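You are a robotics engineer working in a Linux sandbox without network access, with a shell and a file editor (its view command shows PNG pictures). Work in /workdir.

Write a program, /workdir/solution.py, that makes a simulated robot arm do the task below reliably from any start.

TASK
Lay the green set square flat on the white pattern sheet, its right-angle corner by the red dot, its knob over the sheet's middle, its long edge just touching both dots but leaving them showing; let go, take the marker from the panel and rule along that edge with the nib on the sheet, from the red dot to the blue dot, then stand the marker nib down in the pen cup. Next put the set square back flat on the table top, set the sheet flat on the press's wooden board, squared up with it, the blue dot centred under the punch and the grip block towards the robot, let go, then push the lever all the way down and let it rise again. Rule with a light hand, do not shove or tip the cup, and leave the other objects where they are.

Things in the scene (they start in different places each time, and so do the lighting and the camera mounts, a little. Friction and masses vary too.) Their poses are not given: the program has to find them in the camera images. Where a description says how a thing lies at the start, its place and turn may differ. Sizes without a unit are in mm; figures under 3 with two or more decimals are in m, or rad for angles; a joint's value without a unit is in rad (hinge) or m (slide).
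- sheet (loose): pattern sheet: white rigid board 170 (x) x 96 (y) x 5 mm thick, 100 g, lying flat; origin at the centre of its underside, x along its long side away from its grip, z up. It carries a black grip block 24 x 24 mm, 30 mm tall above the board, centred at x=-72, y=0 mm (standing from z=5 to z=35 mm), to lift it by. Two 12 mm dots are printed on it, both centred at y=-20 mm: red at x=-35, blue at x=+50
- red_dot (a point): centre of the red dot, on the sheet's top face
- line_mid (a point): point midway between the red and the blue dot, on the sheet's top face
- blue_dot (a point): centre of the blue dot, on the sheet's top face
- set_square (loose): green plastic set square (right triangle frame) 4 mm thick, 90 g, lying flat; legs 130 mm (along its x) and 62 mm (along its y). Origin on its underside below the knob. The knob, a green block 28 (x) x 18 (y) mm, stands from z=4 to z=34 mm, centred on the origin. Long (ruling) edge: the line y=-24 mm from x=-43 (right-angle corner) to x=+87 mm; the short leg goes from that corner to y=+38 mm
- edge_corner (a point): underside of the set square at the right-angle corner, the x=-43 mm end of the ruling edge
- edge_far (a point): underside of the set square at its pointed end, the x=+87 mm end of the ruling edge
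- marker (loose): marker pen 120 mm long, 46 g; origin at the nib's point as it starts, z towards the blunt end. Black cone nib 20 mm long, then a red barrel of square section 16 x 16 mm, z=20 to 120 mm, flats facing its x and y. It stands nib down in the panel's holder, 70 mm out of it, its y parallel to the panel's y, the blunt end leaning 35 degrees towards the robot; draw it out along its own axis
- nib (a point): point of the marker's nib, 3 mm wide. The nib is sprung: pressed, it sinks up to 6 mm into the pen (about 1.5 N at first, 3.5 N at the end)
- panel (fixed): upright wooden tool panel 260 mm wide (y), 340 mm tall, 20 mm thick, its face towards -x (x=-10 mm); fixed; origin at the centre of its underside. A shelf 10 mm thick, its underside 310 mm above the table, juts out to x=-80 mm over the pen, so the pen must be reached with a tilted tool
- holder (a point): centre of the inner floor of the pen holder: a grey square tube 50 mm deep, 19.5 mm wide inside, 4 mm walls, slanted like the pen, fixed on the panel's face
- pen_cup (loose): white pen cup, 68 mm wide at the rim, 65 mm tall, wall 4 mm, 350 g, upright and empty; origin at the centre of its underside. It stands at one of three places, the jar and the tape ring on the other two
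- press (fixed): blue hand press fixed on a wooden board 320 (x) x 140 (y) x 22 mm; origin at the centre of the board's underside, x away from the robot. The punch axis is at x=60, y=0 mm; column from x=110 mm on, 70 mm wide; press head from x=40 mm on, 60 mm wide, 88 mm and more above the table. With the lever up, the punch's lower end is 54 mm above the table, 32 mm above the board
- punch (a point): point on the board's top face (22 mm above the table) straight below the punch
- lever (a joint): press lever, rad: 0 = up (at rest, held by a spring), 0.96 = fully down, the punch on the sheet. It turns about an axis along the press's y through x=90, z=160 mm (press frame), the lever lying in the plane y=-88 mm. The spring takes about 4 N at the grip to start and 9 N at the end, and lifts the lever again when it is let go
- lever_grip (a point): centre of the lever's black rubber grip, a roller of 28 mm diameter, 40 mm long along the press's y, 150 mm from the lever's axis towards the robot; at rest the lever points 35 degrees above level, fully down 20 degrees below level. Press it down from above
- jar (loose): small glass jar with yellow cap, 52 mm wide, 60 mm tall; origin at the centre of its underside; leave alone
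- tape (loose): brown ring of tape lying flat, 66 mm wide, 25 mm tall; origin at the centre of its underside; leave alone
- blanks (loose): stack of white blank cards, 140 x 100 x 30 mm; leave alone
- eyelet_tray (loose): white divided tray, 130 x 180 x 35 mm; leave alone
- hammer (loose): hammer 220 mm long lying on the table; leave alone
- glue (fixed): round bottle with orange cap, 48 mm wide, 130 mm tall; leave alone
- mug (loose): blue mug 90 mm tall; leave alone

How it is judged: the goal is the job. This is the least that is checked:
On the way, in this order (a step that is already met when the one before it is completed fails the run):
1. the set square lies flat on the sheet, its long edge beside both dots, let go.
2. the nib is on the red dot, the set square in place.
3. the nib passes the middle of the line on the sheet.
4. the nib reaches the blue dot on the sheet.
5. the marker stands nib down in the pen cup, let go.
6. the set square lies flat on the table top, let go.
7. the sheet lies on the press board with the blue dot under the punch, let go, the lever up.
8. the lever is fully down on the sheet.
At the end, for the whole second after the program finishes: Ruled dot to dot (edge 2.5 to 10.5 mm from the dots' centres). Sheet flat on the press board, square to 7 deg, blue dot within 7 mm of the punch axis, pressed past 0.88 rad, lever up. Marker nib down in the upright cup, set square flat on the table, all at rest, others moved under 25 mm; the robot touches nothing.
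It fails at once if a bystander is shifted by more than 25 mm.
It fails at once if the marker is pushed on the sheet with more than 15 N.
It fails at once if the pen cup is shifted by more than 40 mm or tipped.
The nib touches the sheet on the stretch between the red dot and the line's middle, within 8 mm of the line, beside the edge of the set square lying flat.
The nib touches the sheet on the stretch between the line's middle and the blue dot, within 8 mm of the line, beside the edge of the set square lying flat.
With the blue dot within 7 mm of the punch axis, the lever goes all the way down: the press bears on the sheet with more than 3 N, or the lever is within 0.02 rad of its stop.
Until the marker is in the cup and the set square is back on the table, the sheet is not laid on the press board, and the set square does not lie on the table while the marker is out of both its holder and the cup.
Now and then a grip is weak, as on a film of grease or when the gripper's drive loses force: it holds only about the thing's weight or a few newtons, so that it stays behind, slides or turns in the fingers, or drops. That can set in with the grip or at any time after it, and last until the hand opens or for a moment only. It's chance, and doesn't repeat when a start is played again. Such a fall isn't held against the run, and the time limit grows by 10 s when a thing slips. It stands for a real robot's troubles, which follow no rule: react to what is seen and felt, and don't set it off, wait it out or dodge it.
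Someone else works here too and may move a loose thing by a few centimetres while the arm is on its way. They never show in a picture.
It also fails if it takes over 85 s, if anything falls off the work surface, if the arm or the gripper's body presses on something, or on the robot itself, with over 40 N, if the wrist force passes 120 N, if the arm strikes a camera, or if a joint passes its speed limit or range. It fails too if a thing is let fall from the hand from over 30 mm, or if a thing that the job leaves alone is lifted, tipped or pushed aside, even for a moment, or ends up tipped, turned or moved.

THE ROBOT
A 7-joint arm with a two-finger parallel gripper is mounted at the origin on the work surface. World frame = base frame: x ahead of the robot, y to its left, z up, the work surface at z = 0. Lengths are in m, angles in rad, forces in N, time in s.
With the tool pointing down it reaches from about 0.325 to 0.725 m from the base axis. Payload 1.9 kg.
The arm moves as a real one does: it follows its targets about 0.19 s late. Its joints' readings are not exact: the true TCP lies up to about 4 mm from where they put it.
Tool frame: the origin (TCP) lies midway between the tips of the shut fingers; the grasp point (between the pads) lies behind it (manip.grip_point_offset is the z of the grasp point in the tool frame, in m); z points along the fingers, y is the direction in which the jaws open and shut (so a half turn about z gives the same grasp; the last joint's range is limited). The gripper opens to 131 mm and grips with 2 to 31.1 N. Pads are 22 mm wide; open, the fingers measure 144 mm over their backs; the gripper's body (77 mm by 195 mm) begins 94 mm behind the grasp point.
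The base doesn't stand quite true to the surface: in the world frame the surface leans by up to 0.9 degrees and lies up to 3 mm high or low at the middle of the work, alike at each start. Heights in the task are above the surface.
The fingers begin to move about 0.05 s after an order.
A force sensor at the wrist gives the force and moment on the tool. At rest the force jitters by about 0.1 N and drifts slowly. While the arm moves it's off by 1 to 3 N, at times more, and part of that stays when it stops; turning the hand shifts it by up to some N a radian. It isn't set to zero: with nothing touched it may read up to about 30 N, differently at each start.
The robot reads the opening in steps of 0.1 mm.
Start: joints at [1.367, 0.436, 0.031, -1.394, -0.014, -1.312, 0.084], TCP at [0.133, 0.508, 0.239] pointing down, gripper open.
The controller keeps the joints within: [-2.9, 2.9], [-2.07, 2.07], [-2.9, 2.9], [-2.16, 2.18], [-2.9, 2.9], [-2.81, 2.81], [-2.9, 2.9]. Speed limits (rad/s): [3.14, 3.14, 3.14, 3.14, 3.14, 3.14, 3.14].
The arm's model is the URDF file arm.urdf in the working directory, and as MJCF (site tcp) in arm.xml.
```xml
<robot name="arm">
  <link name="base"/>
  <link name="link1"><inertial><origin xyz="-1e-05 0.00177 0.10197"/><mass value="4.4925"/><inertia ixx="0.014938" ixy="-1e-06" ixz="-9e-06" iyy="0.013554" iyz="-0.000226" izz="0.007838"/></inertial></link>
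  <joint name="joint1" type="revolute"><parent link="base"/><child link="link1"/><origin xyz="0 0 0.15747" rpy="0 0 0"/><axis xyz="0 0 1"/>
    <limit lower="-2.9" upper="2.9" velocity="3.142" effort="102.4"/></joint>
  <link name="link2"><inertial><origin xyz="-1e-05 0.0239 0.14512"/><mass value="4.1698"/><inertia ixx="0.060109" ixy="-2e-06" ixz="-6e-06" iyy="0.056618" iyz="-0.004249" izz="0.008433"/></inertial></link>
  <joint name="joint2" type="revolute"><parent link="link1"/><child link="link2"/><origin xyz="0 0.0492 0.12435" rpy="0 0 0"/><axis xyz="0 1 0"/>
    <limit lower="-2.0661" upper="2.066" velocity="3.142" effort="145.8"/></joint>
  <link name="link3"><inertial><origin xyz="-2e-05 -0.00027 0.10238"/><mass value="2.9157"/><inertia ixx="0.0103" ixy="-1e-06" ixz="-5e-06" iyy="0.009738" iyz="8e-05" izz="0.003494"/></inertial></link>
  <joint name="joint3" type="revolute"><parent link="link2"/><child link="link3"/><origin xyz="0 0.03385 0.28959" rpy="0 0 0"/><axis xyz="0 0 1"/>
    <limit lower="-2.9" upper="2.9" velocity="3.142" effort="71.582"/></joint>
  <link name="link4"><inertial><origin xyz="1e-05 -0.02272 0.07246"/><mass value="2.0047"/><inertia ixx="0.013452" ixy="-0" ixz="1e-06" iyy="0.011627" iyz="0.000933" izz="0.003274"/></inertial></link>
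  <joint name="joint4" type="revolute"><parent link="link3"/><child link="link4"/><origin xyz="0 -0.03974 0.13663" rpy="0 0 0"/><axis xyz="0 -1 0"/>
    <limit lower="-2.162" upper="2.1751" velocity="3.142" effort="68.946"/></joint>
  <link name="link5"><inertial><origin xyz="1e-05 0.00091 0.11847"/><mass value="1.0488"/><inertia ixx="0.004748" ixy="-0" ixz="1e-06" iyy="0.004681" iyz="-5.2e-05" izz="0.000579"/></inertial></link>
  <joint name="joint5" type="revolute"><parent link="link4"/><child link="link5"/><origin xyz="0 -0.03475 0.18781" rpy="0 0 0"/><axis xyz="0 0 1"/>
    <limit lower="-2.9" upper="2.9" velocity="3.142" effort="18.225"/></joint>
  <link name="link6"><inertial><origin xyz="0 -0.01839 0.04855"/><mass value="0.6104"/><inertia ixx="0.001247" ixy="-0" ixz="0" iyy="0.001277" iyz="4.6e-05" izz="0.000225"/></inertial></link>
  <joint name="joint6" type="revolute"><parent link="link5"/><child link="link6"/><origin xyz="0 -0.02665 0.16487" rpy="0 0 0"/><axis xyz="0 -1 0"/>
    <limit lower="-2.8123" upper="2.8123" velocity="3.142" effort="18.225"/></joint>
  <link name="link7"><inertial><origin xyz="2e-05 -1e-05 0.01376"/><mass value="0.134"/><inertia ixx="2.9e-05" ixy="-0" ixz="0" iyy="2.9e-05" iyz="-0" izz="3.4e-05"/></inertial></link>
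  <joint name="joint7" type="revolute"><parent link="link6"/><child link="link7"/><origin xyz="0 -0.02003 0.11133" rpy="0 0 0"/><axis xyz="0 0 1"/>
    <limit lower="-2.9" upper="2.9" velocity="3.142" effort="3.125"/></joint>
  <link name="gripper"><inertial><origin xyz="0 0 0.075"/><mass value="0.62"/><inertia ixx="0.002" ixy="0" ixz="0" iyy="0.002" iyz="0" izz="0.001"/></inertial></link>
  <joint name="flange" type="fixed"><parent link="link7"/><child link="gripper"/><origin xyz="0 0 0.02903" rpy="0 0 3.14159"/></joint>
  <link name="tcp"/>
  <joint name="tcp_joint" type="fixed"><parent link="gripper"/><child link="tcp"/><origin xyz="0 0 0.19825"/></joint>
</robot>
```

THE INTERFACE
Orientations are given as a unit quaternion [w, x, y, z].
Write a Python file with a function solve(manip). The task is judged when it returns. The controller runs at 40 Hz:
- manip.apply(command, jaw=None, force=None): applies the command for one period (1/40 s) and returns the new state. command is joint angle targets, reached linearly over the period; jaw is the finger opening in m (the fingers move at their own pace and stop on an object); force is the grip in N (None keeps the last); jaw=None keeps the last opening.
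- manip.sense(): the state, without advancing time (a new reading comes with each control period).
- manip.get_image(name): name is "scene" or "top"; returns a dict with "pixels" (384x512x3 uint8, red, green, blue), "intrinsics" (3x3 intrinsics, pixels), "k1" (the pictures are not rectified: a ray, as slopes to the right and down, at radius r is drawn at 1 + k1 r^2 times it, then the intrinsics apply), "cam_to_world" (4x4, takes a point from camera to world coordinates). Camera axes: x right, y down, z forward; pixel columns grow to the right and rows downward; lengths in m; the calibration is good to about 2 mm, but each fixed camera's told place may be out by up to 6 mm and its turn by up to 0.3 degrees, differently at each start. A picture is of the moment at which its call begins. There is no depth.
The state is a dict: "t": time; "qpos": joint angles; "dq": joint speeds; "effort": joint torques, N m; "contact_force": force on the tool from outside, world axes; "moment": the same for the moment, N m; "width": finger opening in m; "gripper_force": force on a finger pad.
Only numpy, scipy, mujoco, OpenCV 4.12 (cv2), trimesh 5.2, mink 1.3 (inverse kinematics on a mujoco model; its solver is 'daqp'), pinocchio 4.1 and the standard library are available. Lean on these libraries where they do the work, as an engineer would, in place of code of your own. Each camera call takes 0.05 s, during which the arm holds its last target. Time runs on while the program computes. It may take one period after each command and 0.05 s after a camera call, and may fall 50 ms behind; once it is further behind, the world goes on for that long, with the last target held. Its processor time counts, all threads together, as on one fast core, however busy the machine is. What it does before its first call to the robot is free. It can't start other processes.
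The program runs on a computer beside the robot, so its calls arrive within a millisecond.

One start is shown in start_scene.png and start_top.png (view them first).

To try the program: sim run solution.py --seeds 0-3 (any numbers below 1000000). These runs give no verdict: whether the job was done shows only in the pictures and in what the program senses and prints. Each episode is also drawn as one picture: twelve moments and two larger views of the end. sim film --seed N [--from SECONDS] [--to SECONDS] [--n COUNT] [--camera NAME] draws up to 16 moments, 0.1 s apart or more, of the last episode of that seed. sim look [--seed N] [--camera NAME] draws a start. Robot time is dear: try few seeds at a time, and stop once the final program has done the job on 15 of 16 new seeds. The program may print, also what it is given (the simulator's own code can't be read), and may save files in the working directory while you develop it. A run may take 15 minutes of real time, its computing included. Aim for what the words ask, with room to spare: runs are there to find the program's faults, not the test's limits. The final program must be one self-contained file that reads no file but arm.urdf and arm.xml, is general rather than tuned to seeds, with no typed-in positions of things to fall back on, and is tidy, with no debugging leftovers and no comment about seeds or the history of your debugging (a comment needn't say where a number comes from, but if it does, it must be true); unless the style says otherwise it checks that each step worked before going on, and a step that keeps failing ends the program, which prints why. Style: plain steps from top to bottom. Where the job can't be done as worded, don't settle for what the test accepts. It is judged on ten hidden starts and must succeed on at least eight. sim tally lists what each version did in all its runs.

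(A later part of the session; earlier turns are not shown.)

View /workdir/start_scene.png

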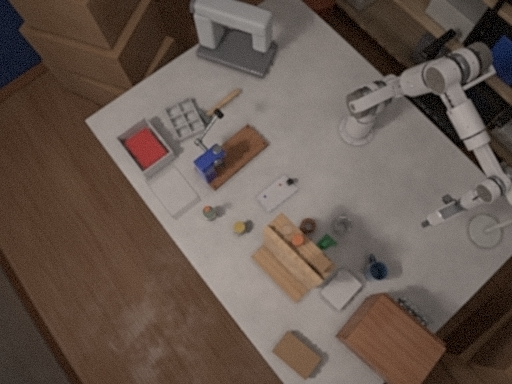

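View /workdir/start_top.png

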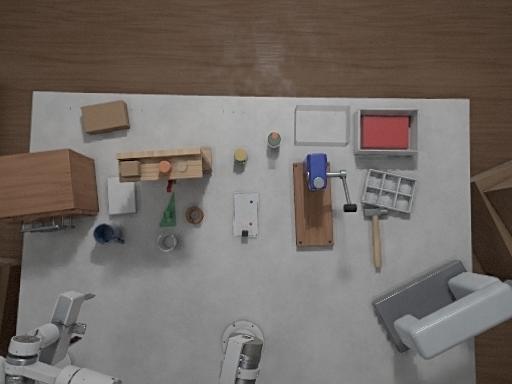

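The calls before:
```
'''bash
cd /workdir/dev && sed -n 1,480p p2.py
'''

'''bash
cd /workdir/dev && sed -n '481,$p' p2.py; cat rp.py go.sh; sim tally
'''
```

```text


# ---------------------------------------------------------------- the arm

DOWN = pose(roll=np.pi)
HAND_POINTS = np.vstack([box((-25, 0, 25), np.linspace(-98, 98, 11), (-105, -135, -165)),
                         box((-11, 11), (-28, 0, 28), (0, -35, -70)),
                         box((-55,), (-14, 14), (-135, -165, -195))])


class Arm:
    """Movement, grip and touch. Poses are those of the tool."""

    SPEED, ACCELERATION = 0.7, 2.3
    TURN_SPEED, TURN_ACCELERATION = 2.2, 8.0
    JOINT_SPEED = 2.4
    GRIP_FORCE = 30.0
    BUMP_FORCE = 30.0

    def __init__(self, manip):
        self.manip = manip
        self.model = mujoco.MjModel.from_xml_path("arm.xml")
        self.model.jnt_range[3, 1] = -0.35  # keep the elbow from straightening
        self.model.jnt_range[4] = -1.2, 1.2  # and the wrist from flipping over
        self.joints = mink.Configuration(self.model)
        self.reach = mink.FrameTask("tcp", "site", position_cost=1.0, orientation_cost=0.5)
        self.posture = mink.PostureTask(self.model, cost=[0, 0, 0.005, 0, 0.008, 0, 0])
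        self.posture.set_target(np.zeros(7))
        self.limits = [mink.ConfigurationLimit(self.model, min_distance_from_limits=0.02)]
        self.state = manip.sense()
        self.command = np.array(self.state["qpos"])
        self.goal = self.forward(self.command)
        self.forces = [self.state["contact_force"]]
        self.held = None  # pose of the held thing in the tool frame
        self.held_width, self.held_points = 0.0, None
        self.gripped_at = None  # the tool's pose when it took hold

    def forward(self, q):
        self.joints.update(q)
        return self.joints.get_transform_frame_to_world("tcp", "site").as_matrix()

    def inverse(self, T, q, rounds):
        self.joints.update(q)
        self.reach.set_target(mink.SE3.from_matrix(T))
        for _ in range(rounds):
            step = mink.solve_ik(self.joints, [self.reach, self.posture], 1.0, "daqp", 1e-4, limits=self.limits)
            self.joints.integrate_inplace(step, 0.4 / max(0.4, abs(step).max()))
        return self.joints.q.copy()

    @property
    def tool(self):
        return self.forward(self.state["qpos"])

    def force(self, readings=1):
        return np.mean(self.forces[-readings:], axis=0)

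    @property
    def grip_is_weak(self):
        return self.state["gripper_force"] < 0.85 * self.GRIP_FORCE

    def grasp_pose(self, thing, point, lean):
        """The tool's pose that has point between the pads and leans back towards the thing's -x."""
        return thing @ pose(*point, pitch=-lean) @ DOWN @ pose(z=-self.manip.grip_point_offset)

    def spheres(self, q):
        """The tool's pose, and centres and radii of spheres that wrap the arm from hand to shoulder."""
        tool = self.forward(q)
        shoulder, elbow, wrist = (self.joints.data.body(f"link{k}") for k in (2, 4, 6))
        axis = wrist.xmat.reshape(3, 3)[:, 1]
        limbs = [(place(tool, (0, 0, -0.17)), place(tool, (0, 0, -0.34)), 0.038, 7),
                 (wrist.xpos, wrist.xpos + 0.045 * axis, 0.045, 3),
                 (wrist.xpos + 0.027 * axis, elbow.xpos, 0.055, 9),
                 (elbow.xpos, shoulder.xpos, 0.095, 6)]
        return (tool, np.vstack([np.linspace(a, b, n) for a, b, _, n in limbs]),
                np.concatenate([[radius] * n for _, _, radius, n in limbs]))

    def route(self, start, waypoints, pace=1.0, every=1):
        """Poses, one for every so many periods, along straight stretches with rounded corners."""
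        stretches, end, last = [], 0.0, 0.0
        for A, B in zip([start, *waypoints], waypoints):
            shift = B[:3, 3] - A[:3, 3]
            turn = Rotation.from_matrix(B[:3, :3] @ A[:3, :3].T).as_rotvec()
            swing = np.arctan2(B[1, 3], B[0, 3]) - np.arctan2(A[1, 3], A[0, 3])
            length, angle = np.linalg.norm(shift), max(abs(swing), np.linalg.norm(turn - (0, 0, swing)))
            if length + angle > 1e-5 or not stretches:
                time = max(1.875 * length / self.SPEED, np.sqrt(5.8 * length / self.ACCELERATION), 0.1,
                           1.875 * angle / self.TURN_SPEED, np.sqrt(5.8 * angle / self.TURN_ACCELERATION)) / pace
                begin = end - 0.5 * min(time, last)
                stretches.append((begin, time, shift, turn))
                end, last = begin + time, time
        clock = np.linspace(0, end, int(np.ceil(end / PERIOD / every)) + 1)[1:, None]
        poses = np.tile(start, (len(clock), 1, 1))
        for begin, time, shift, turn in stretches:
            u = np.clip((clock - begin) / time, 0, 1)
            share = u ** 3 * (10 - 15 * u + 6 * u ** 2)
            poses[:, :3, 3] += share * shift
            poses[:, :3, :3] = Rotation.from_rotvec(share * turn).as_matrix() @ poses[:, :3, :3]
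        return poses

    def clearance(self, poses, obstacles, in_passing=False):
        """Least distance of arm, hand and held thing from the obstacles; -1 if a pose is out of reach."""
        carried = HAND_POINTS if self.held is None else np.vstack([HAND_POINTS, place(self.held, self.held_points)])
        q, centres, radii = self.command, [], []
        for T in poses:
            q = self.inverse(T, q, 3 if in_passing else 14)
            tool, centre, radius = self.spheres(q)
            if gap(tool, T, PALM) > (4 if in_passing else 1) * MM:
                return -1.0
            centres += [centre, place(T, carried)]
            radii += [radius, np.zeros(len(carried))]
        return distance(np.vstack(centres), obstacles, np.concatenate(radii))

    def step(self, T=None, **grip):
        """One control period towards T, or more if a joint would have to turn too fast."""
        target = self.command
        if T is not None:
            self.goal, target = T, self.inverse(T, self.command, 2)
        count = max(1, int(np.ceil(abs(target - self.command).max() / (self.JOINT_SPEED * PERIOD))))
        for command in np.linspace(self.command, target, count + 1)[1:]:
            self.state = self.manip.apply(command, **grip)
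            self.forces = self.forces[-20:] + [self.state["contact_force"]]
        self.command = target
        if self.held is not None and self.state["width"] < self.held_width - 5 * MM:
            self.held = None
            raise Failed("it slipped out of the fingers")

    def wait(self, time):
        for _ in range(round(time / PERIOD)):
            self.step()

    def settle(self, within=0.7 * MM):
        for _ in range(40):
            if gap(self.tool, self.goal, MARKER_ENDS) < within:
                return
            self.step()

    def halt(self):
        """Cancel the part of the movement that the lagging arm has not made yet."""
        self.command = np.array(self.state["qpos"])
        self.goal = self.tool

    def move(self, *waypoints, pace=1.0, bump=BUMP_FORCE):
        before = self.force(4)
        for T in self.route(self.goal, waypoints, pace):
            self.step(T)
            if np.linalg.norm(self.force(2) - before) > bump:
                self.halt()
                raise Failed("the hand met something on its way")

    def ways(self, goal):
        """Lists of waypoints that lead to goal, the shortest first."""
        start = self.goal
        height = max(start[2, 3], goal[2, 3])
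        yield [goal]
        yield [shifted(goal, min(start[0, 3] - goal[0, 3], 0), 0, height - goal[2, 3]), goal]
        for back, up in ((0, 0), (0, 0.05), (0.05, 0), (0.05, 0.05), (0, 0.1), (0.05, 0.1), (0.1, 0.1)):
            yield [shifted(T, -back, 0, height + up - T[2, 3]) for T in (start, goal)] + [goal]
        for x, z in ((0.45, 0.2), (0.4, 0.28), (0.48, 0.32)):
            yield [shifted(T, min(x - T[0, 3], 0), 0, z - T[2, 3]) for T in (start, goal)] + [goal]
        for offset in np.random.default_rng(0).uniform((-0.1, -0.08, 0), (0.06, 0.08, 0.14), (25, 2, 3)):
            yield [shifted(T, x, y, height + z - T[2, 3]) for T, (x, y, z) in zip((start, goal), offset)] + [goal]

    def travel(self, goal, obstacles, then=(), **manner):
        """Move to goal, rising or drawing back towards the base as the obstacles demand, then on."""
        at_start, at_goal = (self.clearance([T], obstacles) for T in (self.forward(self.command), goal))
        if at_goal < -5 * MM:
            raise Failed("there is no room for the arm where it has to go")
        ends = min(at_start, at_goal)
        way = choose(self.ways(goal), lambda way: self.clearance(self.route(self.goal, way, every=4), obstacles, True),
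                     "there is no clear way for the arm", enough=np.clip(ends - 2 * MM, -0.03, 15 * MM),
                     least=np.clip(ends - 6 * MM, -0.04, 3 * MM))
        self.move(*way, *then, **manner)

    def touch_down(self, rest, force, overrun):
        """Lower the tool, slowing near the pose rest, until something carries force; returns the free reading."""
        self.settle(1.5 * MM)
        self.wait(0.1)
        free = self.force(5)[2]
        height = self.goal[2, 3] - rest[2, 3]
        while height > -overrun:
            carried = self.force(2)[2] - free
            if carried > force:
                self.step(shifted(rest, z=self.tool[2, 3] - rest[2, 3] - 0.5 * MM))
                self.wait(0.15)
                if self.force(5)[2] - free > 0.9 * force:
                    return free
            height -= PERIOD * (0.024 if height > 5 * MM and carried < 1.5 else 0.01)
            self.step(shifted(rest, z=height))
        raise Failed("nothing was felt on lowering it")

    def open(self, width, wait=True):
        self.held = None
        self.step(jaw=width, force=self.GRIP_FORCE)
        for _ in range(40 * wait):
            if abs(self.state["width"] - width) < 6 * MM:
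                break
            self.step()

    def grip(self, thing, width, points):
        """Shut the fingers on a thing of this width and extent, and note how it sits in the hand."""
        self.step(jaw=0.0, force=self.GRIP_FORCE)
        widths = [np.inf] * 5
        while len(widths) < 60 and abs(self.state["width"] - widths[-5]) > 0.25 * MM:
            widths.append(self.state["width"])
            self.step()
        if abs(self.state["width"] - width) > 2.5 * MM:
            raise Failed(f"the fingers shut to {self.state['width'] / MM:.1f} mm, not {width / MM:.0f} mm")
        self.held, self.held_width, self.held_points = relative(self.goal, thing), width, points
        self.gripped_at = self.goal


def distance(points, obstacles, radii=0.0):
    """Least distance of points, or spheres, from boxes given as (pose, corners); negative inside."""
    least = 1.0
    for T, corners in obstacles:
        local = (points - T[:3, 3]) @ T[:3, :3]
        beyond = np.maximum(corners.min(0) - local, local - corners.max(0))
        apart = np.linalg.norm(np.maximum(beyond, 0), axis=1) + np.minimum(beyond.max(1), 0)
        least = min(least, (apart - radii).min())
    return least


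def choose(options, room, complaint, enough=15 * MM, least=2 * MM):
    """The first option with enough room, or else the one with the most."""
    best, most = None, least
    for option in options:
        space = room(option)
        if space >= enough:
            return option
        if space > most:
            best, most = option, space
    if best is None:
        raise Failed(complaint)
    return best


# ---------------------------------------------------------------- the bench

class Bench:
    """What is known about the things on the table, and the means to look again."""

    def __init__(self, arm):
        self.arm = arm
        self.shift = {"top": np.zeros(3), "scene": np.zeros(3)}  # corrections to the cameras' told places
        self.panel = self.press = self.cup = self.sheet = self.square = self.square_home = self.marker = None
        self.marker_place = "holder"  # or "hand", "cup", "table"
        self.strokes = 0  # strokes begun in the present grip on the marker
        self.show_pose = None  # where the hand shows its fingers, or the marker, to the cameras
        self.nib_sight = None  # direction, in the tool frame, in which the camera saw the nib
        self.bystanders = []

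    def look(self, camera="top"):
        """A new picture, with the parts marked that the arm and the shelf hide."""
        tool, centres, radii = self.arm.spheres(self.arm.manip.sense()["qpos"])
        view = View(self.arm.manip.get_image(camera), self.shift[camera])
        view.hide(place(tool, PALM))
        sizes = radii * view.K[0, 0] / np.linalg.norm(centres - view.camera[:3, 3], axis=1)
        for (u, v), size in zip(view.pixel(centres), sizes):
            cv2.circle(view.hidden, (round(u), round(v)), round(size), 1.0, -1)
        if self.panel is not None:
            view.hide(place(self.panel, box((-86, 14), (-134, 134), (310, 340))))
            view.hide(place(self.panel, box((-20, 100), (-140, 140), (0, 200))))
            view.hide(place(self.press, PRESS_HEAD))
        return view

    def correct(self, shift):
        """Move the top camera, and all that it has located, by shift."""
        self.shift["top"] = self.shift["top"] + shift
        for name in ("panel", "press", "cup", "sheet", "square", "square_home", "marker"):
            setattr(self, name, shifted(getattr(self, name), *shift))
        self.bystanders = [(shifted(T, *shift), corners) for T, corners in self.bystanders]

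    def correct_sideways(self, laid, seen):
        """The jaws centre what they hold, so where it shows once laid tells the camera's error in that place."""
        error = relative(laid, seen)[1, 3]
        if abs(error) < 7 * MM:
            self.correct(-error * laid[:3, 1])

    def obstacles(self, *ignore):
        """Boxes, as (pose, corners), around everything but the named things."""
        boxes = {"panel": [(self.panel, box((-10, 40), (-130, 130), (0, 340))),
                           (self.panel, box((-10, 95), (-135, 135), (0, 130))),
                           (self.panel, box((-80, 10), (-130, 130), (305, 340))),
                           (self.panel, box((-75, 0), (-90, 125), (320, 385))),
                           (self.panel, box((-78, 0), (-15, 15), (90, 160)))],
                 "press": [(self.press, box((-160, 160), (-70, 70), (0, 22))),
                           (self.press, PRESS_HEAD),
                           (self.press, box((75, 105), (-102, 0), (145, 175)))],
                 "lever": [(self.press @ LEVER, box((-165, 0), (-20, 20), (-14, 14)))],
                 "cup": [(self.cup @ pose(yaw=yaw), box((-32, 32), (-16, 16), (0, 65)))
                         for yaw in np.radians((0, 60, 120))],
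                 "marker": [] if self.marker_place == "hand" else [(self.marker, box((-10, 10), (-10, 10), (0, 120)))],
                 "sheet": [(self.sheet, box((-84, -60), (-12, 12), (0, 35)))],
                 "square": [(self.square, SQUARE_PARTS[-1])],
                 "bystanders": self.bystanders,
                 "surroundings": [(pose(), corners) for corners in KEEP_OUT]}
        return [item for name, items in boxes.items() if name not in ignore for item in items]

    def stand_back(self):
        """Take the hand to the robot's side of the work, out of the top camera's way."""
        arm = self.arm
        arm.travel(pose(0.31, np.clip(arm.goal[1, 3], -0.2, 0.08), 0.2) @ DOWN, self.obstacles())
        arm.settle(25 * MM)
        return self.look()

    def locate_sheet(self, view):
        """Find the sheet on the table, on the press board, or partly on each."""
        crowded = self.square is not None and self.square[2, 3] > 0
        sheet = find_sheet(view, 0, self.sheet, crowded)
        x, y, _ = place(relative(self.press, sheet), SHEET_POINTS).T
        on_board = np.mean((abs(x) < 160 * MM) & (abs(y) < 68 * MM))
        if on_board > 0:
            sheet = find_sheet(view, BOARD_TOP if on_board > 0.5 else 0.7 * BOARD_TOP, sheet)
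        if on_board > 0.5 and not view.sees(place(sheet, BLUE_DOT)):
            sheet = follow_dots(view, view.snap(-view.tint(View.WARM), SHEET_EDGES, sheet, (12, 9, 9), 0.015)[0])
        # A reading from before the set square crowded the dots is the better one, as long as it still fits.
        if not crowded or gap(sheet, self.sheet, SHEET_MARKS) > 2.5 * MM:
            self.sheet = sheet

    def locate_square(self, view):
        """Find the set square on the table or on the sheet."""
        self.square = find_square(view, 0)
        x, y, _ = relative(self.sheet, self.square)[:3, 3]
        if abs(x) < 85 * MM and abs(y) < 48 * MM:
            self.square = follow_square(view, shifted(self.square, z=SHEET_TOP), turn=True)

    def locate_marker(self, view):
        """Find the marker in its holder, in the cup, or lying where it fell."""
        marker, where = find_marker_in_holder(view, self.panel), "holder"
        if marker is None:
            marker, where = find_marker_in_cup(view, self.cup), "cup"
        if marker is None:
            marker, where = find_marker_lying(view), "table"
        self.marker, self.marker_place = marker, where

    def update(self, view):
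        """Find all the loose things anew."""
        self.locate_sheet(view)
        self.locate_square(view)
        self.cup = find_cup(view, self.press, self.cup)
        self.bystanders = find_bystanders(view)
        if self.arm.held is None:
            self.locate_marker(view)
        dbg('   seen', self.sheet, self.square, self.cup, self.marker_place, self.marker, len(self.bystanders))

    def dots_from_edge(self):
        """The two dots' places along the ruling edge, from the knob, and their distances from that edge."""
        dots = place(relative(self.square, self.sheet), [RED_DOT, BLUE_DOT])
        return dots[:, 0], RULING_EDGE - dots[:, 1]

    def square_by_dots(self, tolerance):
        along, apart = self.dots_from_edge()
        dbg('   dots', along * 1e3, apart * 1e3)
        return abs(apart - EDGE_FROM_DOTS).max() < tolerance and abs(along[0] - RED_DOT[0]) < 3 * tolerance

    def sheet_error(self):
        """The blue dot's distance from the punch's axis, and the sheet's angle to the board in degrees."""
        error = relative(self.press @ SHEET_ON_PRESS, self.sheet)
        return gap(error, np.eye(4), BLUE_DOT), abs(np.degrees(yaw_of(error)))

    def sheet_under_punch(self, tolerance):
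        off, angle = self.sheet_error()
        return off < tolerance and angle < 3


# ---------------------------------------------------------------- handling

KNOB, KNOB_WIDTH = np.array([0, 0, 22]) * MM, 18 * MM  # where the pads take each thing, in its own frame
BLOCK, BLOCK_WIDTH = np.array([-72, 0, 22]) * MM, 24 * MM
BARREL_GRIP, BARREL_WIDTH = np.array([0, 0, 94]) * MM, 16 * MM
EDGE_FROM_DOTS = DOT_RADIUS + 0.4 * MM  # on their rims, erring towards leaving them showing
SQUARE_ON_SHEET = pose(0, RED_DOT[1] + EDGE_FROM_DOTS - RULING_EDGE, SHEET_TOP)
SHEET_ON_PRESS = pose(10 * MM, 20 * MM, BOARD_TOP)  # puts the blue dot under the punch
NIB_FROM_EDGE = 4.5 * MM  # at which the cone just clears the loose set square
NIB_SINK = 2 * MM
SHOW_LEAN = 0.75  # of the hand, so that the top camera sees past its body
PEN_LEAN = 0.2  # of the hand against the marker, likewise
TRIES = 5


def attempt(step, arm, bench):
    """Do a step and print its outcome; if it fails, get clear, look again and retry."""
    for tries_left in reversed(range(TRIES)):
        try:
            if tries_left < TRIES - 1 and step is not survey:
                recover(arm, bench)
            dbg('==', step.__name__)
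            outcome = step(arm, bench)
            print(f"{arm.state['t']:5.1f} s  {outcome}")
            return
        except Failed as reason:
            print(f"{arm.state['t']:5.1f} s  {step.__name__} failed: {reason}")
            if not tries_left:
                raise GaveUp(f"{step.__name__} failed {TRIES} times, last because {reason}") from reason


def recover(arm, bench):
    """Put back a held set square or sheet (a held marker is kept), rise and look at the bench."""
    if arm.held is not None and bench.marker_place != "hand":
        home = arm.gripped_at
        try:
            arm.travel(shifted(home, z=30 * MM), bench.obstacles("square", "sheet"),
                       then=[shifted(home, z=14 * MM)], pace=0.7)
            arm.touch_down(home, 5.0, 10 * MM)
        except Failed as reason:
            print(f"{arm.state['t']:5.1f} s  on putting it back, {reason}")
    if arm.held is None:
        arm.open(max(arm.state["width"], 40 * MM))
    obstacles = bench.obstacles()
    retreats = [shifted(arm.goal @ pose(z=-back * MM), z=up * MM)
                for back, up in ((0, 15), (0, 45), (30, 25), (50, 0), (30, 60), (0, 90))]
    arm.move(choose(retreats, lambda T: arm.clearance([T], obstacles), "the hand is hemmed in", least=-20 * MM),
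             bump=np.inf)
    bench.update(bench.stand_back())


def has_moved(known, glimpsed):
    """Whether a thing seen in part, past the hand, has left its place; such a look is coarser lengthwise."""
    x, y, _ = abs(relative(known, glimpsed)[:3, 3])
    return x > 11 * MM or y > 5.5 * MM


def reach_for(arm, bench, thing, grasp, width, follow):
    """Bring the open fingers around the set square's knob or the sheet's block, after a last look from just above."""
    arm.open(width + 26 * MM, wait=False)
    arm.travel(shifted(grasp, z=70 * MM), bench.obstacles(), then=[shifted(grasp, z=36 * MM)])
    arm.settle(12 * MM)
    again = follow(bench.look(), thing)
    dbg('   again', relative(thing, again), grasp)
    if has_moved(thing, again):
        raise Failed("it has been moved")
    arm.move(grasp, pace=0.5, bump=8.0)
    arm.settle(1.5 * MM)


def set_down(arm, rest, misplacement=None):
    """Lower the held thing until it lies flat, take out any misplacement that is seen, let go and lift clear."""
    arm.touch_down(rest, 4.0, 12 * MM)
    if misplacement is not None:
        error = misplacement()
        dbg('   misplaced', error * 1e3)
        if 0.7 * MM < np.linalg.norm(error) < 12 * MM:
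            rest = shifted(arm.goal, *-error)
            arm.move(shifted(arm.goal, z=3 * MM), shifted(rest, z=3 * MM), pace=0.5)
            arm.touch_down(rest, 4.0, 6 * MM)
    laid = arm.goal @ arm.held
    dbg('   down', laid)
    arm.open(arm.held_width + 22 * MM)
    arm.move(shifted(arm.goal, z=45 * MM))
    return laid


def take_square(arm, bench, targets):
    """Lift the set square so that it can be laid at one of the targets; returns that target."""
    obstacles = bench.obstacles("square")

    def room(option):
        target, lean = option
        ends = [arm.grasp_pose(T, KNOB, lean) for T in (bench.square, target)]
        return arm.clearance([shifted(T, -4 * MM, 0, z) for T in ends for z in (70 * MM, -3 * MM)], obstacles)

    options = ((target, lean) for target in targets for lean in (0.25, 0.17, 0.35, 0.08, 0.45, 0.0, -0.15))
    target, lean = choose(itertools.islice(options, 42), room, "there is no room for the hand", enough=10 * MM)
    reach_for(arm, bench, bench.square, arm.grasp_pose(bench.square, KNOB, lean), KNOB_WIDTH, follow_square)
    arm.grip(bench.square, KNOB_WIDTH, SQUARE_POINTS)
    arm.move(shifted(arm.goal, z=30 * MM), pace=0.7)
    if arm.grip_is_weak:
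        raise Failed("the grip is too weak to carry the set square")
    return target


def carry_square(arm, bench, target):
    """Bring the held set square to just above target; returns the tool's pose for laying it there."""
    rest = target @ np.linalg.inv(arm.held)
    arm.travel(shifted(rest, z=45 * MM), bench.obstacles("square"), then=[shifted(rest, z=12 * MM)])
    return rest


def marker_grasps(arm, bench, marker):
    """Ways to take the marker, best first: its pose as held, the tool's pose, and the way out."""
```

```text
    if bench.marker_place == "table":
        for lean in (0.6, 0.75):
            held = marker @ pose(yaw=np.pi)
            yield held, shifted(arm.grasp_pose(held, BARREL_GRIP, -lean), z=9 * MM), np.array([0, 0, 70 * MM])
    elif bench.marker_place == "cup":
        for lean, quarter in itertools.product((PEN_LEAN, 0.0, -0.3, -0.55), (0, 2)):
            held = marker @ pose(yaw=quarter * np.pi / 2)
            yield held, arm.grasp_pose(held, BARREL_GRIP + (0, 0, 12 * MM), lean), marker[:3, 2] * 95 * MM
    else:
        for lean in (PEN_LEAN, 0.1, 0.0, -0.1):
            yield marker, arm.grasp_pose(marker, BARREL_GRIP, lean), marker[:3, 2] * 78 * MM


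def choose_marker_grasp(arm, bench, markers, leeway=0.0):
    """The first of marker_grasps, for any of these poses of the marker, that the arm has room for."""
    def room(option):
        _, grasp, way_out = option
        return arm.clearance([shifted(grasp, *share * way_out - (leeway, 0, 0)) for share in (1, 0.5, 0)], obstacles)

    obstacles = bench.obstacles("marker")
    options = (option for marker in markers for option in marker_grasps(arm, bench, marker)
               if abs(yaw_of(option[1] @ DOWN)) < 2.3)
    return choose(options, room, "there is no room for the hand at the marker", enough=6 * MM)


def shift_fallen_marker(arm, bench):
    """Take the lying marker by its middle and lay it where the hand can come at it from its blunt end."""
    middle = pose(z=65 * MM, pitch=-np.pi / 2)
    obstacles = bench.obstacles("marker")
    turns = sorted((-1.3, -1.0, 1.5), key=lambda yaw: abs(yaw - yaw_of(bench.marker)) > 2.8)
    spots = (pose(x, y, 8 * MM, yaw) @ np.linalg.inv(middle)
             for yaw in turns for y in (0.22, 0.12, 0.28, -0.11) for x in (0.47, 0.52, 0.42))
    spots = (T for T in spots if distance(place(T, MARKER_AXIS), obstacles + [(bench.sheet, SHEET_POINTS)]) > 35 * MM)
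    target = choose_marker_grasp(arm, bench, spots, leeway=12 * MM)[0] @ pose(yaw=np.pi)
    pairs = ([shifted(arm.grasp_pose(T @ middle @ pose(yaw=side), ORIGIN, lean), z=(4 + 7 * abs(lean)) * MM)
              for T in (bench.marker, target)] for lean in (0, 0.35, -0.35, 0.7, -0.7) for side in (0, np.pi))
    grasp, rest = choose(pairs, lambda pair: arm.clearance([shifted(T, z=z) for T in pair for z in (70 * MM, 0)],
                                                           obstacles),
                         "the marker lies out of the hand's reach", enough=5 * MM, least=-4 * MM)
    grip_lying_marker(arm, bench, bench.marker, grasp)
    arm.move(shifted(arm.goal, z=50 * MM))
    arm.travel(shifted(rest, z=50 * MM), obstacles, then=[shifted(rest, z=10 * MM)])
    bench.marker = set_down(arm, rest)
    bench.update(bench.stand_back())


def grip_lying_marker(arm, bench, marker, grasp):
    """Feel for the surface with the open fingers astride the marker, and grip it just above."""
    arm.open(36 * MM, wait=False)
    arm.travel(shifted(grasp, z=70 * MM), bench.obstacles(), then=[shifted(grasp, z=14 * MM)])
    arm.touch_down(grasp, 2.5, 10 * MM)
    arm.move(shifted(arm.goal, z=2 * MM))
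    arm.settle()
    arm.grip(shifted(marker, z=arm.goal[2, 3] - grasp[2, 3] - 1 * MM), BARREL_WIDTH, MARKER_AXIS)


def draw_out(arm, way_out, free):
    """Draw the marker along way_out, giving way to any sideways push."""
    axis = way_out / np.linalg.norm(way_out)
    start, give = arm.goal, np.zeros(3)
    for share in np.sin(np.linspace(0, np.pi / 2, 52)) ** 3:
        push = arm.force(2) - free
        if np.linalg.norm(push) > 25:
            arm.halt()
            arm.open(40 * MM)
            raise Failed("the marker is stuck")
        if arm.grip_is_weak and 0.05 < share < 0.3:
            arm.move(start)
            arm.settle(2 * MM)
            arm.open(40 * MM)
            raise Failed("the grip is too weak to carry the marker")
        push -= axis * (push @ axis)
        give += 0.03 * MM * (push - np.clip(push, -1.5, 1.5))
        arm.step(shifted(start, *share * way_out + give))
    dbg('   give', give * 1e3)


def pen_lean(arm):
    """How far the hand leans back from the held marker's axis."""
    return np.arctan2(arm.held[0, 2], -arm.held[2, 2])


def inspect_marker(arm, bench):
    """Show the held marker to the top camera and note how it sits; returns how far its nib has swung back."""
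    obstacles = bench.obstacles()
    slanted = bench.show_pose @ pose(pitch=np.clip(pen_lean(arm) - PEN_LEAN, -0.45, 0))
    show = choose((shifted(slanted, y=y) for y in (0, -0.04, 0.04, -0.08, 0.08, -0.16)),
                  lambda T: arm.clearance([shifted(T, 5 * MM)], obstacles), "there is no room to show the marker",
                  enough=8 * MM)
    arm.travel(shifted(show, 5 * MM), obstacles)
    arm.settle(3 * MM)
    before, readings = arm.held, []
    for _ in range(5):
        arm.step(show)
        tool, view = arm.tool, bench.look()
        readings.append(relative(tool, find_marker_in_hand(view, tool @ before, BARREL_GRIP + (0, 0, 6 * MM))))
    arm.held = sorted(readings, key=lambda T: T[0, 3])[2]
    bench.nib_sight = (arm.held[:3, 3] - relative(tool, view.camera)[:3, 3]) * (1, 0, 1)
    dbg('   inhand', relative(before, arm.held), np.array([relative(before, T)[0, 3] for T in readings]) * 1e3)
    return -relative(before, arm.held)[0, 3]


def put_marker_in_cup(arm, bench):
    """Lower the held marker into the cup, lean it towards the rim and let go."""
    obstacles, grasp = bench.obstacles(), np.linalg.inv(arm.held)
    over_sheet = [(bench.sheet, box((-135, 30), (-115, 125), (0, 200)))]

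    def awkwardness(heading):
        """It should lean clear of the hand's work over the sheet, and where it can be taken again."""
        end, wrist = place(bench.cup @ pose(yaw=heading), [(0.047, 0, 0.105), (0.2, 0, 0.33)])
        return (abs(np.hypot(*wrist[:2]) - 0.5) + (distance(end[None], over_sheet) < 0)
                + 0.5 * (distance(wrist[None], obstacles) < 0.08))

    options = []
    for slant, heading in itertools.product((0, 0.2), sorted(np.radians(range(0, 360, 30)), key=awkwardness)):
        floor = bench.cup @ pose(z=CUP_FLOOR, yaw=heading)
        ways = [[floor @ stance @ pose(yaw=quarter * np.pi / 2) @ grasp
                 for stance in (pose(z=85 * MM, pitch=slant), pose(-6 * MM, pitch=0.25))] for quarter in range(4)]
        options += sorted(ways, key=lambda way: abs(yaw_of(way[0] @ DOWN)))[:3]
    above, rest = choose(options, lambda way: arm.clearance([*way, shifted(way[1], z=55 * MM)], bench.obstacles("cup")),
                         "there is no room for the hand at the cup", enough=12 * MM)
    rest = shifted(rest, z=max(CUP_HEIGHT + 16 * MM - rest[2, 3], 0))  # the fingers stay above the rim
    short_of_it = (pose(*above[:3, 3] - (back, 0, 0), pitch=-PEN_LEAN) @ DOWN for back in (0.07, 0.1, 0.14, 0.04))
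    arm.travel(choose(short_of_it, lambda T: arm.clearance([T], obstacles), "there is no room by the cup"), obstacles)
    arm.settle(10 * MM)
    cup = find_cup(bench.look(), bench.press, bench.cup)
    dbg('   cup', relative(bench.cup, cup), rest)
    if gap(cup, bench.cup, ORIGIN) > 8 * MM:
        raise Failed("the cup has been moved")
    arm.travel(above, obstacles)
    arm.settle(8 * MM)
    bench.look('scene')
    arm.move(shifted(above, z=-35 * MM), shifted(rest, z=16 * MM), pace=0.6, bump=7.0)
    with contextlib.suppress(Failed):  # a marker that slides in the fingers meets the floor unfelt
        arm.touch_down(rest, 1.0, 8 * MM)
    dbg('   cupfloor', arm.tool @ np.linalg.inv(grasp))
    arm.open(34 * MM)
    arm.move(shifted(rest, z=55 * MM))
    bench.marker, bench.marker_place = rest @ np.linalg.inv(grasp), "cup"
    bench.update(bench.stand_back())


def draw_line(arm, bench):
    """Set the nib on the red dot and draw it along the set square's edge to the blue dot; returns its loads."""
    along, apart = bench.dots_from_edge()
    nibs = list(zip(along + (-1 * MM, 1.5 * MM), RULING_EDGE - (NIB_FROM_EDGE + apart) / 2))
    obstacles, grasp = bench.obstacles(), np.linalg.inv(arm.held)
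    slant = np.clip(PEN_LEAN - pen_lean(arm), -0.25, 0.3)
    strokes = [[bench.square @ pose(x, y, pitch=change - slant) @ grasp for x, y in nibs]
               for change in (0, 0.1, 0.2, -0.1, 0.3)]
    start, end = choose(strokes, lambda ends: arm.clearance([shifted(T, z=-8 * MM) for T in ends], obstacles),
                        "there is no room for the hand over the sheet")
    arm.travel(shifted(start, z=55 * MM), obstacles, then=[shifted(start, z=20 * MM)])
    arm.settle(3 * MM)
    square = follow_square(bench.look(), bench.square)
    dbg('   again', relative(bench.square, square), start)
    if has_moved(bench.square, square):
        raise Failed("the set square has been moved")
    bench.strokes += 1
    free = arm.touch_down(start, 1.0, 14 * MM)
    dbg('   nib', arm.tool @ arm.held)
    surplus = arm.goal[2, 3] - start[2, 3]
    if abs(surplus) > 5 * MM:
        # The picture fixed only the line of sight to the nib; the touch tells where on that line it is.
        sight = arm.goal[:3, :3] @ bench.nib_sight
        error = -surplus * sight / sight[2]
        arm.held = relative(arm.goal, shifted(arm.goal @ arm.held, *error))
        start, end = shifted(start, *-error), shifted(end, *-error)
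        arm.move(shifted(arm.goal, z=7 * MM), shifted(start, z=7 * MM), pace=0.6)
        free = arm.touch_down(start, 1.0, 5 * MM)
        dbg('   nib', arm.tool @ arm.held)
    height = arm.goal[2, 3] - start[2, 3] - NIB_SINK
    arm.move(shifted(start, z=height))
    arm.wait(0.25)
    bench.look('scene')
    end = shifted(end, z=height)
    loads = []
    for T in [*arm.route(arm.goal, [end], pace=0.24), *[end] * 14]:
        arm.step(T)
        loads.append(arm.force(6)[2] - free)
        if not 0.7 < loads[-1] < 7.0:
            arm.halt()
            raise Failed(f"the nib's load changed to {loads[-1]:.1f} N")
    bench.look('scene')
    arm.move(shifted(end, z=55 * MM))
    return loads


# ---------------------------------------------------------------- the steps

def survey(arm, bench):
    """Find everything while the arm is still out of the way."""
    bench.press, bench.panel = find_fixtures(View(arm.manip.get_image("top")))
    bench.update(bench.look())
    bench.square_home = bench.square
    return "found everything"


def match_camera_to_arm(arm, bench):
    """Show the shut fingers to the top camera, against a plain background, and remove its offset."""
    view = bench.look()
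    view.hide(place(bench.sheet @ SQUARE_ON_SHEET, SQUARE_CORNERS))
    busy = (cv2.morphologyEx(np.log(view.light + 0.05), cv2.MORPH_GRADIENT, None)
            + abs(view.tint(View.WARM)) + 0.5 * view.hidden)
    backdrop = box(np.arange(-24, 64, 4), np.arange(-32, 33, 4), (0,))
    spots = [pose(x, y, 0.2, pitch=-SHOW_LEAN) @ DOWN for x in (0.59, 0.62) for y in np.arange(-0.16, 0.13, 0.02)]
    spots.sort(key=lambda T: np.mean(view.sample(busy, T[:3, 3] + backdrop) ** 2))
    obstacles = bench.obstacles()
    bench.show_pose = choose(spots, lambda T: arm.clearance([T, T @ pose(z=70 * MM)], obstacles),
                             "there is no room to show the fingers")
    arm.open(0.0, wait=False)
    arm.travel(shifted(bench.show_pose, 10 * MM, -10 * MM), obstacles)
    arm.settle(6 * MM)
    offsets = []
    for share in (0.8, 0.6, 0.4, 0.2, 0):
        arm.step(shifted(bench.show_pose, share * 10 * MM, -share * 10 * MM))
        offsets.append(find_fingertips(bench.look(), arm.tool))
    dbg('tips', [o is not None and (o[:2] * 1e3).round(1) for o in offsets], bench.show_pose)
    offsets = np.array([offset for offset in offsets if offset is not None])
    if len(offsets) < 3 or np.median(abs(offsets - np.median(offsets, axis=0)), axis=0).max() > 1.5 * MM:
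        raise Failed("the fingertips are not to be made out")
    bench.correct(-np.median(offsets, axis=0))
    bench.locate_square(bench.look())
    return f"camera matched to the arm, it was {np.linalg.norm(bench.shift) / MM:.1f} mm out"


def lay_square_on_sheet(arm, bench):
    """Lay the set square by the dots, checking its edge in the picture before and after letting go."""
    def off_the_line():
        seen = follow_square(bench.look(), target)
        return target[:3, 1] * relative(target, seen)[1, 3]

    take_square(arm, bench, [bench.sheet @ SQUARE_ON_SHEET])
    view = bench.look()
    if view.sees(place(bench.sheet, SHEET_POINTS)).all():
        bench.locate_sheet(view)
    target = bench.sheet @ SQUARE_ON_SHEET
    laid = set_down(arm, carry_square(arm, bench, target), off_the_line)
    bench.square = target
    bench.update(bench.stand_back())
    bench.correct_sideways(laid, bench.square)
    if not bench.square_by_dots(2.2 * MM):
        raise Failed("the set square's edge does not touch both dots")
    return "set square laid, its edge {:.1f} and {:.1f} mm from the dots".format(*bench.dots_from_edge()[1] / MM)


def take_marker(arm, bench):
    """Take the marker from its holder or, after a slip, from the cup or from where it fell."""
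    try:
        marker, grasp, way_out = choose_marker_grasp(arm, bench, [bench.marker])
    except Failed:
        if bench.marker_place != "table":
            raise
        shift_fallen_marker(arm, bench)
        marker, grasp, way_out = choose_marker_grasp(arm, bench, [bench.marker])
    dbg('   grasp', grasp, relative(bench.panel, marker @ pose(z=.12)))
    if bench.marker_place == "table":
        grip_lying_marker(arm, bench, marker, grasp)
        free = arm.force(4)
    else:
        arm.open(42 * MM, wait=False)
        arm.travel(shifted(grasp, *0.8 * way_out), bench.obstacles())
        arm.move(grasp, pace=0.6, bump=10.0)
        arm.settle(1 * MM)
        free = arm.force(4)
        arm.grip(marker, BARREL_WIDTH, MARKER_AXIS)
    bench.marker_place, bench.strokes = "hand", 0
    draw_out(arm, way_out, free)
    return "marker in hand"


def rule_line(arm, bench):
    """Rule from dot to dot, with a look at how the marker sits in the hand before and after."""
    if arm.held is None:
        attempt(take_marker, arm, bench)
    inspect_marker(arm, bench)
    square_astray = not bench.square_by_dots(3.3 * MM)
    if square_astray or arm.grip_is_weak or bench.strokes > 1:
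        # The marker waits in the cup while things are put right, and is gripped afresh from there.
        put_marker_in_cup(arm, bench)
        if square_astray:
            attempt(lay_square_on_sheet, arm, bench)
        attempt(take_marker, arm, bench)
        inspect_marker(arm, bench)
    loads = draw_line(arm, bench)
    if inspect_marker(arm, bench) > 6 * MM:
        raise Failed("the marker turned in the fingers, so the line may fall short")
    return f"line ruled with {min(loads):.1f} to {max(loads):.1f} N on the nib"


def stand_marker_in_cup(arm, bench):
    if bench.marker_place == "table":
        attempt(take_marker, arm, bench)
    if arm.held is not None:
        if gap(arm.goal, bench.show_pose, ORIGIN) > 1 * MM:  # unless it has just been inspected
            inspect_marker(arm, bench)
        put_marker_in_cup(arm, bench)
    if bench.marker_place != "cup":
        raise Failed("the marker is not in the cup")
    return "marker in the cup, the edge now {:.1f} and {:.1f} mm from the dots".format(*bench.dots_from_edge()[1] / MM)


def return_square_to_table(arm, bench):
    """Lay the set square on the free patch of table nearest to where it came from."""
    occupied = bench.obstacles("square") + [(bench.sheet, SHEET_POINTS)]
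    offsets = sorted(box(range(-90, 61, 30), range(-150, 31, 30), (0,)), key=np.linalg.norm)
    spots = (shifted(bench.square_home, *offset) for offset in offsets)
    target = take_square(arm, bench, (T for T in spots if distance(place(T, SQUARE_POINTS), occupied) > 12 * MM))
    set_down(arm, carry_square(arm, bench, target))
    bench.square = target
    bench.update(bench.stand_back())
    if distance(place(bench.square, SQUARE_POINTS), occupied) < 3 * MM:
        raise Failed("the set square does not lie free on the table")
    return "set square back on the table"


def lay_sheet_in_press(arm, bench):
    """Carry the sheet by its block, level and midway between board and punch, and lay it down."""
    target = bench.press @ SHEET_ON_PRESS
    obstacles = bench.obstacles("sheet")
    lean = choose((0.2, 0.1, 0.0, -0.1, -0.2),
                  lambda lean: arm.clearance([shifted(arm.grasp_pose(T, BLOCK, lean), -4 * MM, 0, 6 * MM)
                                              for T in (bench.sheet, target)], obstacles),
                  "there is no room for the hand", enough=8 * MM)
    reach_for(arm, bench, bench.sheet, arm.grasp_pose(bench.sheet, BLOCK, lean), BLOCK_WIDTH, follow_dots)
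    arm.grip(bench.sheet, BLOCK_WIDTH, SHEET_POINTS)
    rest = target @ np.linalg.inv(arm.held)
    carry = shifted(rest, z=13 * MM)
    arm.move(shifted(arm.goal, z=carry[2, 3] - arm.goal[2, 3]), pace=0.6)
    arm.settle(3 * MM)
    level = arm.tool @ arm.held
    seen = follow_dots(bench.look(), level)
    dbg('   lifted', relative(level, seen))
    if gap(level, seen, BLUE_DOT) > 4 * MM or arm.grip_is_weak:
        raise Failed("the sheet does not sit firm and level in the fingers")
    arm.travel(carry, obstacles, pace=0.6, bump=9.0)
    laid = set_down(arm, rest)
    bench.sheet = target
    bench.update(bench.stand_back())
    bench.correct_sideways(laid, bench.sheet)
    if not bench.sheet_under_punch(3.5 * MM):
        raise Failed("the blue dot is not centred under the punch")
    off, angle = bench.sheet_error()
    return f"sheet in the press, the blue dot {off / MM:.1f} mm from the punch, {angle:.1f} degrees off square"


def work_lever(arm, bench):
    """Push the lever's grip down along its arc with shut fingers until the punch bears, and follow it up."""
    def lever(angle):
        return bench.press @ LEVER @ pose(pitch=-angle)

    def hand(angle):
        return pose(*place(lever(angle), LEVER_GRIP) + (0, 0, ROLLER_RADIUS), yaw_of(bench.press)) @ DOWN

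    if not bench.sheet_under_punch(4.5 * MM):
        attempt(lay_sheet_in_press, arm, bench)
    arm.open(0.0, wait=False)
    arm.travel(shifted(hand(0), z=30 * MM), bench.obstacles(), then=[hand(-0.06)])
    arm.settle(2 * MM)
    if gap(follow_dots(bench.look(), bench.sheet), bench.sheet, RED_DOT) > 5 * MM:
        raise Failed("the sheet has been moved")
    free = arm.force(4)
    for angle in np.concatenate([np.linspace(-0.06, 0.9, 64), np.linspace(0.9, LEVER_TRAVEL + 0.1, 60)]):
        arm.step(hand(angle))
        if (arm.force(3) - free) @ lever(angle)[:3, 2] > LEVER_SPRING + 6:
            break
    arm.wait(0.35)
    push = (arm.force(4) - free) @ lever(angle)[:3, 2]
    short = arm.tool[2, 3] - hand(LEVER_TRAVEL)[2, 3]
    dbg('   bottom', angle, push, short, arm.force(4) - free)
    for angle in np.linspace(angle, -0.06, 48):
        arm.step(hand(angle))
    arm.move(shifted(arm.goal, z=40 * MM))
    if push < LEVER_SPRING + 4 or abs(short) > 9 * MM:
        raise Failed(f"the lever took {push:.0f} N, {short / MM:.0f} mm above its stop")
    view = bench.stand_back()
    bench.update(view)
    if view.sample(view.light, place(lever(0), LEVER_GRIP)) > 0.5:
        raise Failed("the lever has not risen")
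    if not bench.sheet_under_punch(4.5 * MM):
        raise Failed("the sheet has shifted under the punch")
    return f"lever pushed to its stop with {push:.0f} N and up again"


def solve(manip):
    arm = Arm(manip)
    bench = Bench(arm)
    try:
        attempt(survey, arm, bench)
        attempt(match_camera_to_arm, arm, bench)
        attempt(lay_square_on_sheet, arm, bench)
        attempt(take_marker, arm, bench)
        attempt(rule_line, arm, bench)
        attempt(stand_marker_in_cup, arm, bench)
        attempt(return_square_to_table, arm, bench)
        attempt(lay_sheet_in_press, arm, bench)
        attempt(work_lever, arm, bench)
    except GaveUp as reason:
        print(f"Stopped: {reason}.")
    else:
        print("Done.")
from u import *
import os
os.chdir('/workdir')
exec(open('dev/p1.py').read()+open('dev/p2.py').read())
def dbg(*a): pass
f=lambda a:'<%.1f %.1f %.1f | %.1f %.1f %.1f>' % (*a[:3,3]*1e3, *Rotation.from_matrix(a[:3,:3]).as_euler('ZYX', degrees=True))
class Fake:
    grip_point_offset=-.0115
    def sense(s): return s.st
    def get_image(s,n): return s.im
class Rp:
    def __init__(s,seed):
        s.log,s.ims,s.notes=pickle.load(open(f'dev/r{seed}.pkl','rb')); s.m=Fake(); _,s.m.st,s.m.im=s.ims[0]
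        s.arm=Arm(s.m); s.b=Bench(s.arm); survey(s.arm,s.b)
        tips=[x for x in s.n('tips')[-1][1][1] if x is not False]; s.b.correct(np.r_[-np.median(tips,0)*1e-3,0])
    def n(s,k): return [(t,a) for t,a in s.notes if a[0].strip()==k]
    def at(s,t,cam='top'):
        _,s.m.st,s.m.im=[x for x in s.ims if x[0]==cam and x[1]['t']<t][-1]; s.arm.state=s.m.st; return s.b.look(*[cam]*(cam!='top'))
def crop(V,p,h=24,pts=(),hid=True):
    u,v=V.pixel(p).astype(int)-h;k=384//(2*h)
    x=cv2.resize(V.rgb[v:v+2*h,u:u+2*h]*170,None,fx=k,fy=k,interpolation=cv2.INTER_CUBIC)
    if hid: x[...,2]+=50*cv2.resize(V.hidden[v:v+2*h,u:u+2*h],None,fx=k,fy=k,interpolation=0)
    for w in V.pixel(np.reshape(pts,(-1,3))): cv2.circle(x,tuple(((w-(u,v)+.5)*k).astype(int)),1,(255,255,0),-1)
    return x
#!/bin/bash
cd /workdir; cat dev/p1.py dev/p2.py dev/rec.py ${2:+dev/$2} > dev/trial.py
sim run dev/trial.py --seeds $1 | tee dev/out.txt
awk '/^seed/{s=$2; sub(":","",s)} /saved/{print "mv dev/rec_"$2".pkl dev/r"s".pkl"}' dev/out.txt | sh
versions 1-1: 14 runs
version 2, dev/probe.py: 1 runs, on seeds 0; peak wrist force 11 N, highest fall 0 mm, largest shift of a thing to be left alone 0 mm
version 3, dev/trial.py: 1 runs, on seeds 1; peak wrist force 1 N, highest fall 0 mm, largest shift of a thing to be left alone 0 mm
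version 4, dev/trial.py: 1 runs, on seeds 1; peak wrist force 25 N, highest fall 0 mm, largest shift of a thing to be left alone 0 mm
version 5, dev/trial.py: 1 runs, on seeds 1; peak wrist force 12 N, highest fall 0 mm, largest shift of a thing to be left alone 0 mm
version 6, dev/trial.py: 3 runs, on seeds 2-4; peak wrist force 14 N, highest fall 0 mm, largest shift of a thing to be left alone 0 mm
version 7, dev/trial.py: 3 runs, on seeds 2-4; peak wrist force 110 N, highest fall 258 mm, largest shift of a thing to be left alone 410 mm
version 8, dev/trial.py: 4 runs, on seeds 5-8; peak wrist force 43 N, highest fall 0 mm, largest shift of a thing to be left alone 0 mm
version 9, dev/trial.py: 4 runs, on seeds 9-12; peak wrist force 24 N, highest fall 0 mm, largest shift of a thing to be left alone 0 mm
version 10, dev/trial.py: 3 runs, on seeds 5,10-11; peak wrist force 31 N, highest fall 122 mm, largest shift of a thing to be left alone 10 mm
version 11, dev/trial.py: 3 runs, on seeds 5,10-11; peak wrist force 40 N, highest fall 135 mm, largest shift of a thing to be left alone 5 mm
version 12, dev/trial.py: 3 runs, on seeds 0,10,13; peak wrist force 24 N, highest fall 90 mm, largest shift of a thing to be left alone 0 mm
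version 13, solution.py: 6 runs, on seeds 100-105; peak wrist force 24 N, highest fall 0 mm, largest shift of a thing to be left alone 0 mm
The program as it stands hasn't run.
```

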